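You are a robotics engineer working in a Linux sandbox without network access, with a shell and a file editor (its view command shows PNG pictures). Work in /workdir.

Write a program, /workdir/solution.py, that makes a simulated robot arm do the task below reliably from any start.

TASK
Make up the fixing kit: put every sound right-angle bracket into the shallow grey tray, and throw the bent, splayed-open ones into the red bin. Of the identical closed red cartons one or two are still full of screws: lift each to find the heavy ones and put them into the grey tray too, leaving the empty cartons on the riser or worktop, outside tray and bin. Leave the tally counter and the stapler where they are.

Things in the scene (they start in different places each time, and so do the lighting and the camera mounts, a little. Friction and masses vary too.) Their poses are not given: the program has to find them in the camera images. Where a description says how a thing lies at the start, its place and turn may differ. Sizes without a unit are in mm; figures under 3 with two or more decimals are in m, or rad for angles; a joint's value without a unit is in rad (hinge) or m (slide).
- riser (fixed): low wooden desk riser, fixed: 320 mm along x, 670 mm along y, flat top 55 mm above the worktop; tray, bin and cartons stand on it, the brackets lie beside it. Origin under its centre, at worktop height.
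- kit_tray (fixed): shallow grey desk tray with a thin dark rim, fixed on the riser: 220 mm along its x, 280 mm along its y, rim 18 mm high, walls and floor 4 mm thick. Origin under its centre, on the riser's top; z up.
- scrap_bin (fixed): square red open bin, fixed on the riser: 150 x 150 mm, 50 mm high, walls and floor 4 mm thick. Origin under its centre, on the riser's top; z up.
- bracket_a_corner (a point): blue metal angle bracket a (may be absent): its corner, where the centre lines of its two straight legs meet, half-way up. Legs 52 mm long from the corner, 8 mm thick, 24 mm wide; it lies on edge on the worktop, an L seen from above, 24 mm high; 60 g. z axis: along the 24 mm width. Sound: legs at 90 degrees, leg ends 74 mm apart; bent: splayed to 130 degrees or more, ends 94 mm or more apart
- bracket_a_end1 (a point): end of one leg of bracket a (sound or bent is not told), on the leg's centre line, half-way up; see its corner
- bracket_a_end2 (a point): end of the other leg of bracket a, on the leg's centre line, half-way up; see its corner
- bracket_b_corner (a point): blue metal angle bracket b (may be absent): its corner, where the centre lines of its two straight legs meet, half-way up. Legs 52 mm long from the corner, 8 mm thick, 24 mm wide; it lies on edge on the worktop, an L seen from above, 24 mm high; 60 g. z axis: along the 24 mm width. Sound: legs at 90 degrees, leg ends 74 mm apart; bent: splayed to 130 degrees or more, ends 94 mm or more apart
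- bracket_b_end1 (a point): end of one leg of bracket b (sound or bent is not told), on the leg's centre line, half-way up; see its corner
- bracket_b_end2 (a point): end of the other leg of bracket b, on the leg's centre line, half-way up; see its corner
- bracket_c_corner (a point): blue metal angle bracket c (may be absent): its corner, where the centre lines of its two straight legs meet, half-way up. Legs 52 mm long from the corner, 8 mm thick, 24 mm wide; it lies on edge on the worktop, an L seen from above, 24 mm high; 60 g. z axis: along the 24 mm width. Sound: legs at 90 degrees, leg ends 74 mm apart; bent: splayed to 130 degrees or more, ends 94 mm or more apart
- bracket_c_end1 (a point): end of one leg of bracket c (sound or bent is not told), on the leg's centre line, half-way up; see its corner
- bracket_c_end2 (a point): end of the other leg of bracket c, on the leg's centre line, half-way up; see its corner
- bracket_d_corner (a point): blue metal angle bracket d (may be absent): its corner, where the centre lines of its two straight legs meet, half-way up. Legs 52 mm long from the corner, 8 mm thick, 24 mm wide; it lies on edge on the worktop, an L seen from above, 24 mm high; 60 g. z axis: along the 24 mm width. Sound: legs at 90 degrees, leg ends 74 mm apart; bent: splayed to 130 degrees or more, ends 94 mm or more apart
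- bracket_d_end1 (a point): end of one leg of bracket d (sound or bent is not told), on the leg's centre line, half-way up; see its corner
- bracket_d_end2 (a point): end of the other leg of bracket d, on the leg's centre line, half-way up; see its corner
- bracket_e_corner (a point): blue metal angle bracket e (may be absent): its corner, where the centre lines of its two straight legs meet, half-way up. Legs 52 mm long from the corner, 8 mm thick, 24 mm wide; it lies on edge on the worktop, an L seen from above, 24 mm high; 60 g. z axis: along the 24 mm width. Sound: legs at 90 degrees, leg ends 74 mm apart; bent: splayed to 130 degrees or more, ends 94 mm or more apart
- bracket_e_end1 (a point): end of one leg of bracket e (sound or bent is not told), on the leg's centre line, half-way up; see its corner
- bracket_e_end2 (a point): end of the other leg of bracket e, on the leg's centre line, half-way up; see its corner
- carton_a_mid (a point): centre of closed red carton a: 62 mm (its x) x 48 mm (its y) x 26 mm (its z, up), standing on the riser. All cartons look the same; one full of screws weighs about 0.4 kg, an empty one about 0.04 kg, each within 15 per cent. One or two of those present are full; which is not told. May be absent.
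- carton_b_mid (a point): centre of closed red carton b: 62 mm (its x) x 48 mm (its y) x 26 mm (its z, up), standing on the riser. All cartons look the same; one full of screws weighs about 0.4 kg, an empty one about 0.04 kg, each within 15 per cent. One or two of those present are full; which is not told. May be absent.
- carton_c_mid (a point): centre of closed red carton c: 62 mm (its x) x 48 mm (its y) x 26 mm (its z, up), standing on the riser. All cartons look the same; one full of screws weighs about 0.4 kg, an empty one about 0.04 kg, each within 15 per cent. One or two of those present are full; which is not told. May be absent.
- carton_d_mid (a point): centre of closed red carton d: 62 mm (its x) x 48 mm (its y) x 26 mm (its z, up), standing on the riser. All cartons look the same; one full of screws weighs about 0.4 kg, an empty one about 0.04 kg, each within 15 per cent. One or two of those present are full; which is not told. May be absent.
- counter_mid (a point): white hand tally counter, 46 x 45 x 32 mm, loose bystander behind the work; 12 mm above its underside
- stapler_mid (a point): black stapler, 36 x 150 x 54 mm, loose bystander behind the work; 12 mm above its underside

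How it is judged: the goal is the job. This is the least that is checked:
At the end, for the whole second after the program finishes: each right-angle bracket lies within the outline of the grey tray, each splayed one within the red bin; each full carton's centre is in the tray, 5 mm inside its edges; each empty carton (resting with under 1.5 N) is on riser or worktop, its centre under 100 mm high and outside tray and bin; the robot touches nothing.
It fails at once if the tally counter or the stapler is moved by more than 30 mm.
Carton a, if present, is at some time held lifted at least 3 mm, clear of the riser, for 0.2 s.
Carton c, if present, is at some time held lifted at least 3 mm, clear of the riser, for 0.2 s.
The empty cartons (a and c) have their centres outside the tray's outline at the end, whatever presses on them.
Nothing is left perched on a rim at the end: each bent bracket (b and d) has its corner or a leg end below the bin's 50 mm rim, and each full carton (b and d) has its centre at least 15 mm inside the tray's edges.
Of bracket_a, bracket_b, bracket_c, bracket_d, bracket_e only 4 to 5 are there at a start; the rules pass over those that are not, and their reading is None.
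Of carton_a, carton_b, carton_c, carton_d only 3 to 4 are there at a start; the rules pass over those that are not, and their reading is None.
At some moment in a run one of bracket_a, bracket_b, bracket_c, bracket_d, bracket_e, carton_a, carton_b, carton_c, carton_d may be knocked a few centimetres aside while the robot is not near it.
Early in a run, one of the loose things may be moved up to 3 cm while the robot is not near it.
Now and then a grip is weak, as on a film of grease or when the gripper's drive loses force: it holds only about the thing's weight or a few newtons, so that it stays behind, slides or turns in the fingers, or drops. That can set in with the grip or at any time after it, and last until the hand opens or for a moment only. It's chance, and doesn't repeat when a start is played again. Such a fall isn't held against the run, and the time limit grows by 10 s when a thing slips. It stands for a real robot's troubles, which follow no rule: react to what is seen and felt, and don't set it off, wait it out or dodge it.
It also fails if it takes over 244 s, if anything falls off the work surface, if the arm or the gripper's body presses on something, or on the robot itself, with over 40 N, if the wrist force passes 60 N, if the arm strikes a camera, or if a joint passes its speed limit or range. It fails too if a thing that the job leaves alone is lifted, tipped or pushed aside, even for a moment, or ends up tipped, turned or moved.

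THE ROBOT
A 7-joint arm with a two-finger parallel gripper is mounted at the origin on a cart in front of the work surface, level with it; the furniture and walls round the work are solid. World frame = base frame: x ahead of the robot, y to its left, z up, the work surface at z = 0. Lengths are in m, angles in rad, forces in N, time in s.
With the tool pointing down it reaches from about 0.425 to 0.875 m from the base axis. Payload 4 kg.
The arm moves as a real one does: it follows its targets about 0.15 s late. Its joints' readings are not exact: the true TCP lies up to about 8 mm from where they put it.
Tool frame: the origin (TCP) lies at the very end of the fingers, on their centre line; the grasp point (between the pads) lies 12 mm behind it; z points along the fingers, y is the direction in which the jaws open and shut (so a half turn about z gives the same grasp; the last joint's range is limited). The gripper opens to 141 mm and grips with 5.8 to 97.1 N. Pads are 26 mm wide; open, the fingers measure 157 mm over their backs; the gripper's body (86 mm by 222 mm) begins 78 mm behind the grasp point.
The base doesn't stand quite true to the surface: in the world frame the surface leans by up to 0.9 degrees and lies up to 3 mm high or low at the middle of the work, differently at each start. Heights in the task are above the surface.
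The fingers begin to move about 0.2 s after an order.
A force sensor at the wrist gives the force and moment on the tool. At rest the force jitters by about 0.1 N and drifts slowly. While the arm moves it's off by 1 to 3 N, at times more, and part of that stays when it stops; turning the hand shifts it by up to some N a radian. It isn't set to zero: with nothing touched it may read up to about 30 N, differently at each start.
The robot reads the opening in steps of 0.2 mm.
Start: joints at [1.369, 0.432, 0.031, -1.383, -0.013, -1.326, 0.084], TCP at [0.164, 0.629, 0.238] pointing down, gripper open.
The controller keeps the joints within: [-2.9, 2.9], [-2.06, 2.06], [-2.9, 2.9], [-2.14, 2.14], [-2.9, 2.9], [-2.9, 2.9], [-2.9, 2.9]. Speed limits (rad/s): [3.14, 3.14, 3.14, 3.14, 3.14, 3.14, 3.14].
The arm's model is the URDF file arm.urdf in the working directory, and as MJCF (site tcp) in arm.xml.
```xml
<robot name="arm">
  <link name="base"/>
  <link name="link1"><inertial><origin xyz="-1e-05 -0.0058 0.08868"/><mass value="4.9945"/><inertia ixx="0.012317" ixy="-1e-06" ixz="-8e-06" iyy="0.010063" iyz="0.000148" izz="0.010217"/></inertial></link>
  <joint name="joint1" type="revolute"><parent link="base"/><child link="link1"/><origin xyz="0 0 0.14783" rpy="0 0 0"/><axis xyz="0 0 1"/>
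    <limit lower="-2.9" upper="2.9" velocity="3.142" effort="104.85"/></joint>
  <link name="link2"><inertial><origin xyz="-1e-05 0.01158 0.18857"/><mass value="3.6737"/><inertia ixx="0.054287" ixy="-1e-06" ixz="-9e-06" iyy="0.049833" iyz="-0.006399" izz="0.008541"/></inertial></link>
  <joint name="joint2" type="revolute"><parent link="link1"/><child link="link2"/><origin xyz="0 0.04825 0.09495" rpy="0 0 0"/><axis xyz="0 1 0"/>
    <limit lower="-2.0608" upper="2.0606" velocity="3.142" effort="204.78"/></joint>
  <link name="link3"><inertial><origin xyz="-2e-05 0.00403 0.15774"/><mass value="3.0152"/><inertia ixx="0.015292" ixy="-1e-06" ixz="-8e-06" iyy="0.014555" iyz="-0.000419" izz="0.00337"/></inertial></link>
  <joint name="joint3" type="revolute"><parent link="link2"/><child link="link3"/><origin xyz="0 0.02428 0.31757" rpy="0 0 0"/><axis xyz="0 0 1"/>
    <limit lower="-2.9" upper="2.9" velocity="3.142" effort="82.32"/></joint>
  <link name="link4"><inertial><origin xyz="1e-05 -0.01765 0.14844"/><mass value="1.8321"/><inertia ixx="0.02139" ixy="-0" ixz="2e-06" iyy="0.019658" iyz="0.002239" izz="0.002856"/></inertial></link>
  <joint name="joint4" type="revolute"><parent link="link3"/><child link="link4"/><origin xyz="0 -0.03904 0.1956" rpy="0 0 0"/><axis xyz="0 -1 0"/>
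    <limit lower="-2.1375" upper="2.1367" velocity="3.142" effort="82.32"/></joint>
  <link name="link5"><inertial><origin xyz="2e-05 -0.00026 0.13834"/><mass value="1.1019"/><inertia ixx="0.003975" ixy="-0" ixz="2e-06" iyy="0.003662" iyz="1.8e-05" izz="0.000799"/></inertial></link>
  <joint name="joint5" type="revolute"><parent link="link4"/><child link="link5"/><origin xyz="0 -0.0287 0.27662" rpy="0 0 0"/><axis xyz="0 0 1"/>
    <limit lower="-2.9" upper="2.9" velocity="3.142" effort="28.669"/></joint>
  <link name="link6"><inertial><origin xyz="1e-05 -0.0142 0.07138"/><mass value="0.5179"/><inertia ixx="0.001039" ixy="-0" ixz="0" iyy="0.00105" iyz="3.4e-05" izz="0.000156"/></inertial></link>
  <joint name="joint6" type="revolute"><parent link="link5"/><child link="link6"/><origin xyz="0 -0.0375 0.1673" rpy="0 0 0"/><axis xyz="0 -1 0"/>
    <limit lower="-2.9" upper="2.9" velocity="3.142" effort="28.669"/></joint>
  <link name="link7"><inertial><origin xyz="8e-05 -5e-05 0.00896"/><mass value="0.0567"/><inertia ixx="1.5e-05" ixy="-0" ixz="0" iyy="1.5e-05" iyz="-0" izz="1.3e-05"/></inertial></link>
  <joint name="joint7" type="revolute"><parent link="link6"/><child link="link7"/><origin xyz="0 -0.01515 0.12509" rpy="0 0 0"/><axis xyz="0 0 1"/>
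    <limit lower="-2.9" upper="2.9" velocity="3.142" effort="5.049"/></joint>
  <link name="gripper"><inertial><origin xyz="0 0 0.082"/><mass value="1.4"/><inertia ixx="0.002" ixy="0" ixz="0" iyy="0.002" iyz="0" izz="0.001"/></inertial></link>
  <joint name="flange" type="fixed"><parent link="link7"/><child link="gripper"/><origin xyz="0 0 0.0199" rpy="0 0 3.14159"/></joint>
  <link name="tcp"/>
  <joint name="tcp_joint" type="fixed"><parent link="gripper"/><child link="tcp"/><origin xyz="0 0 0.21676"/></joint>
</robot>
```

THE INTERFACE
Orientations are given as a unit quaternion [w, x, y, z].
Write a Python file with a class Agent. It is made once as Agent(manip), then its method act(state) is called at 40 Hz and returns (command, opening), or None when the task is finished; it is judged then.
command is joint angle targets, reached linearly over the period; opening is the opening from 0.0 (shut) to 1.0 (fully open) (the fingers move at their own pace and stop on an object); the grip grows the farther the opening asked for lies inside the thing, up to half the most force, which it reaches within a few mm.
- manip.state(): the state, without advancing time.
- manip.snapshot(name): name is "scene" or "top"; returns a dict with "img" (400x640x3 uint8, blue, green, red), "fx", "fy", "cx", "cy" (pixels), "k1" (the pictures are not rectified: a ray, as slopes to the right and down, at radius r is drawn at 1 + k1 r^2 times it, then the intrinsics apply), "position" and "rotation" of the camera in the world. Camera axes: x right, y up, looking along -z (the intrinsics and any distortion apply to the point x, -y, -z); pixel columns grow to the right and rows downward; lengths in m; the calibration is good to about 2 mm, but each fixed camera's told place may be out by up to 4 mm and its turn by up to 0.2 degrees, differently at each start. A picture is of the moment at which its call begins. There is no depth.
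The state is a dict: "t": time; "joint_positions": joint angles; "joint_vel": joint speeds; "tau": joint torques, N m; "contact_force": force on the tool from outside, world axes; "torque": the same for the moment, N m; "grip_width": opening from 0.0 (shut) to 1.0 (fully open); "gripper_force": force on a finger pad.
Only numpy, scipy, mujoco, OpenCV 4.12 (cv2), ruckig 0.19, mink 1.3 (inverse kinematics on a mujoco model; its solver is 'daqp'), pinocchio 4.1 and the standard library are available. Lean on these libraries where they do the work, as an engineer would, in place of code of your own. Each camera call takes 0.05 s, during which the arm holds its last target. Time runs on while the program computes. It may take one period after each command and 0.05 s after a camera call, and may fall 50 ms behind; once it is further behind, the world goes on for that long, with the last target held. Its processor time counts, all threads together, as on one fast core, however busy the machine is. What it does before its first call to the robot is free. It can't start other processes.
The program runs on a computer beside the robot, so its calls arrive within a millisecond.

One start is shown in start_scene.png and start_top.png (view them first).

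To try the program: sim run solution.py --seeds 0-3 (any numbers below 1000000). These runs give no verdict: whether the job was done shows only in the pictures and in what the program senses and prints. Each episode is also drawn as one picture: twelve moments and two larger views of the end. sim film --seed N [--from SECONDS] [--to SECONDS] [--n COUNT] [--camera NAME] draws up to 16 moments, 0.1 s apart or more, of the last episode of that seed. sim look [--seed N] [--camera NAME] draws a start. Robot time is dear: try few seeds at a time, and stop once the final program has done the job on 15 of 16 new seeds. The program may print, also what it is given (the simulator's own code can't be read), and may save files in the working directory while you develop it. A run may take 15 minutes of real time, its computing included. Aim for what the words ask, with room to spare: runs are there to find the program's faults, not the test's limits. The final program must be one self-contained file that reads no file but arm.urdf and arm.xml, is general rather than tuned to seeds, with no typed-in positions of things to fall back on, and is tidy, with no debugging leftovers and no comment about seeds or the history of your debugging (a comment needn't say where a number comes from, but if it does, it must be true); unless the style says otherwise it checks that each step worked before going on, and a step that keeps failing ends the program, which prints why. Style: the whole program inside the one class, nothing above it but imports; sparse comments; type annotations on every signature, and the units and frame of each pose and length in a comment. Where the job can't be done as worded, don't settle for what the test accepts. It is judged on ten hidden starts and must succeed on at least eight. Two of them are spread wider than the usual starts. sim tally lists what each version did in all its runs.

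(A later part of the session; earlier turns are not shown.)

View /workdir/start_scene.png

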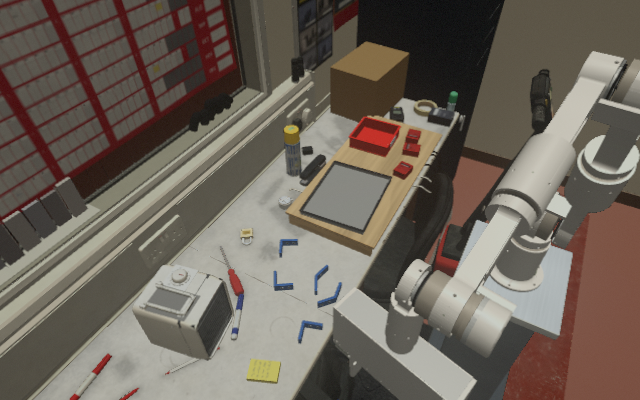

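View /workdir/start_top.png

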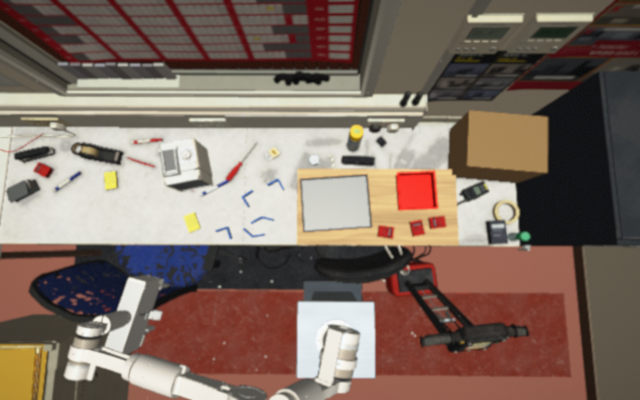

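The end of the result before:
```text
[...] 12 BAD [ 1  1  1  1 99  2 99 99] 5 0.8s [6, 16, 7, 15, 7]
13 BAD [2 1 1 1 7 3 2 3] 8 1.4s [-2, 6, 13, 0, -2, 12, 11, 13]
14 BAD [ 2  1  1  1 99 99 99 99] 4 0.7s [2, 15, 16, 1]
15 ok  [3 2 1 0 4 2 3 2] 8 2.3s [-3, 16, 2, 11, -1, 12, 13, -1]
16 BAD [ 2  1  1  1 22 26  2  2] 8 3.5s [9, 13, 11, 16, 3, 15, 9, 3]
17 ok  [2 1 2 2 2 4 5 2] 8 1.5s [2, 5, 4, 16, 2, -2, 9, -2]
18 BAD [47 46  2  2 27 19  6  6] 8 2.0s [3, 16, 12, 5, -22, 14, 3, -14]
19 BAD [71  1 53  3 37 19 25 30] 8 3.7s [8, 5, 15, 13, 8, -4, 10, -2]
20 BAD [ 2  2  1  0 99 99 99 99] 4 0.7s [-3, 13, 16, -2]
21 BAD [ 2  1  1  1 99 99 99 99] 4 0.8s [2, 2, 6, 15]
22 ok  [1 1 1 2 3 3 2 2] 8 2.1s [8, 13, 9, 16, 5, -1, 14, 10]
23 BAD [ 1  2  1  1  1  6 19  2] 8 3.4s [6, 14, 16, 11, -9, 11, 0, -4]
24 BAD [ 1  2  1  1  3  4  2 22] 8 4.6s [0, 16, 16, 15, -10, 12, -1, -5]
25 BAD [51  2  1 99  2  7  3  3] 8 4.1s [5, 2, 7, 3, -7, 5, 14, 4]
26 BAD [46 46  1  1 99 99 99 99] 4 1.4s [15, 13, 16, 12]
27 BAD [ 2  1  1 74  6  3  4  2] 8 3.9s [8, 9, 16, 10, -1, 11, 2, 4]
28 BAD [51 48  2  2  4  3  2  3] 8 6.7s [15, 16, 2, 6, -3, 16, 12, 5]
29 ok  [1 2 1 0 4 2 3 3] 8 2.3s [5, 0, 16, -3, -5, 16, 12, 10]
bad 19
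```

View /workdir/m.png

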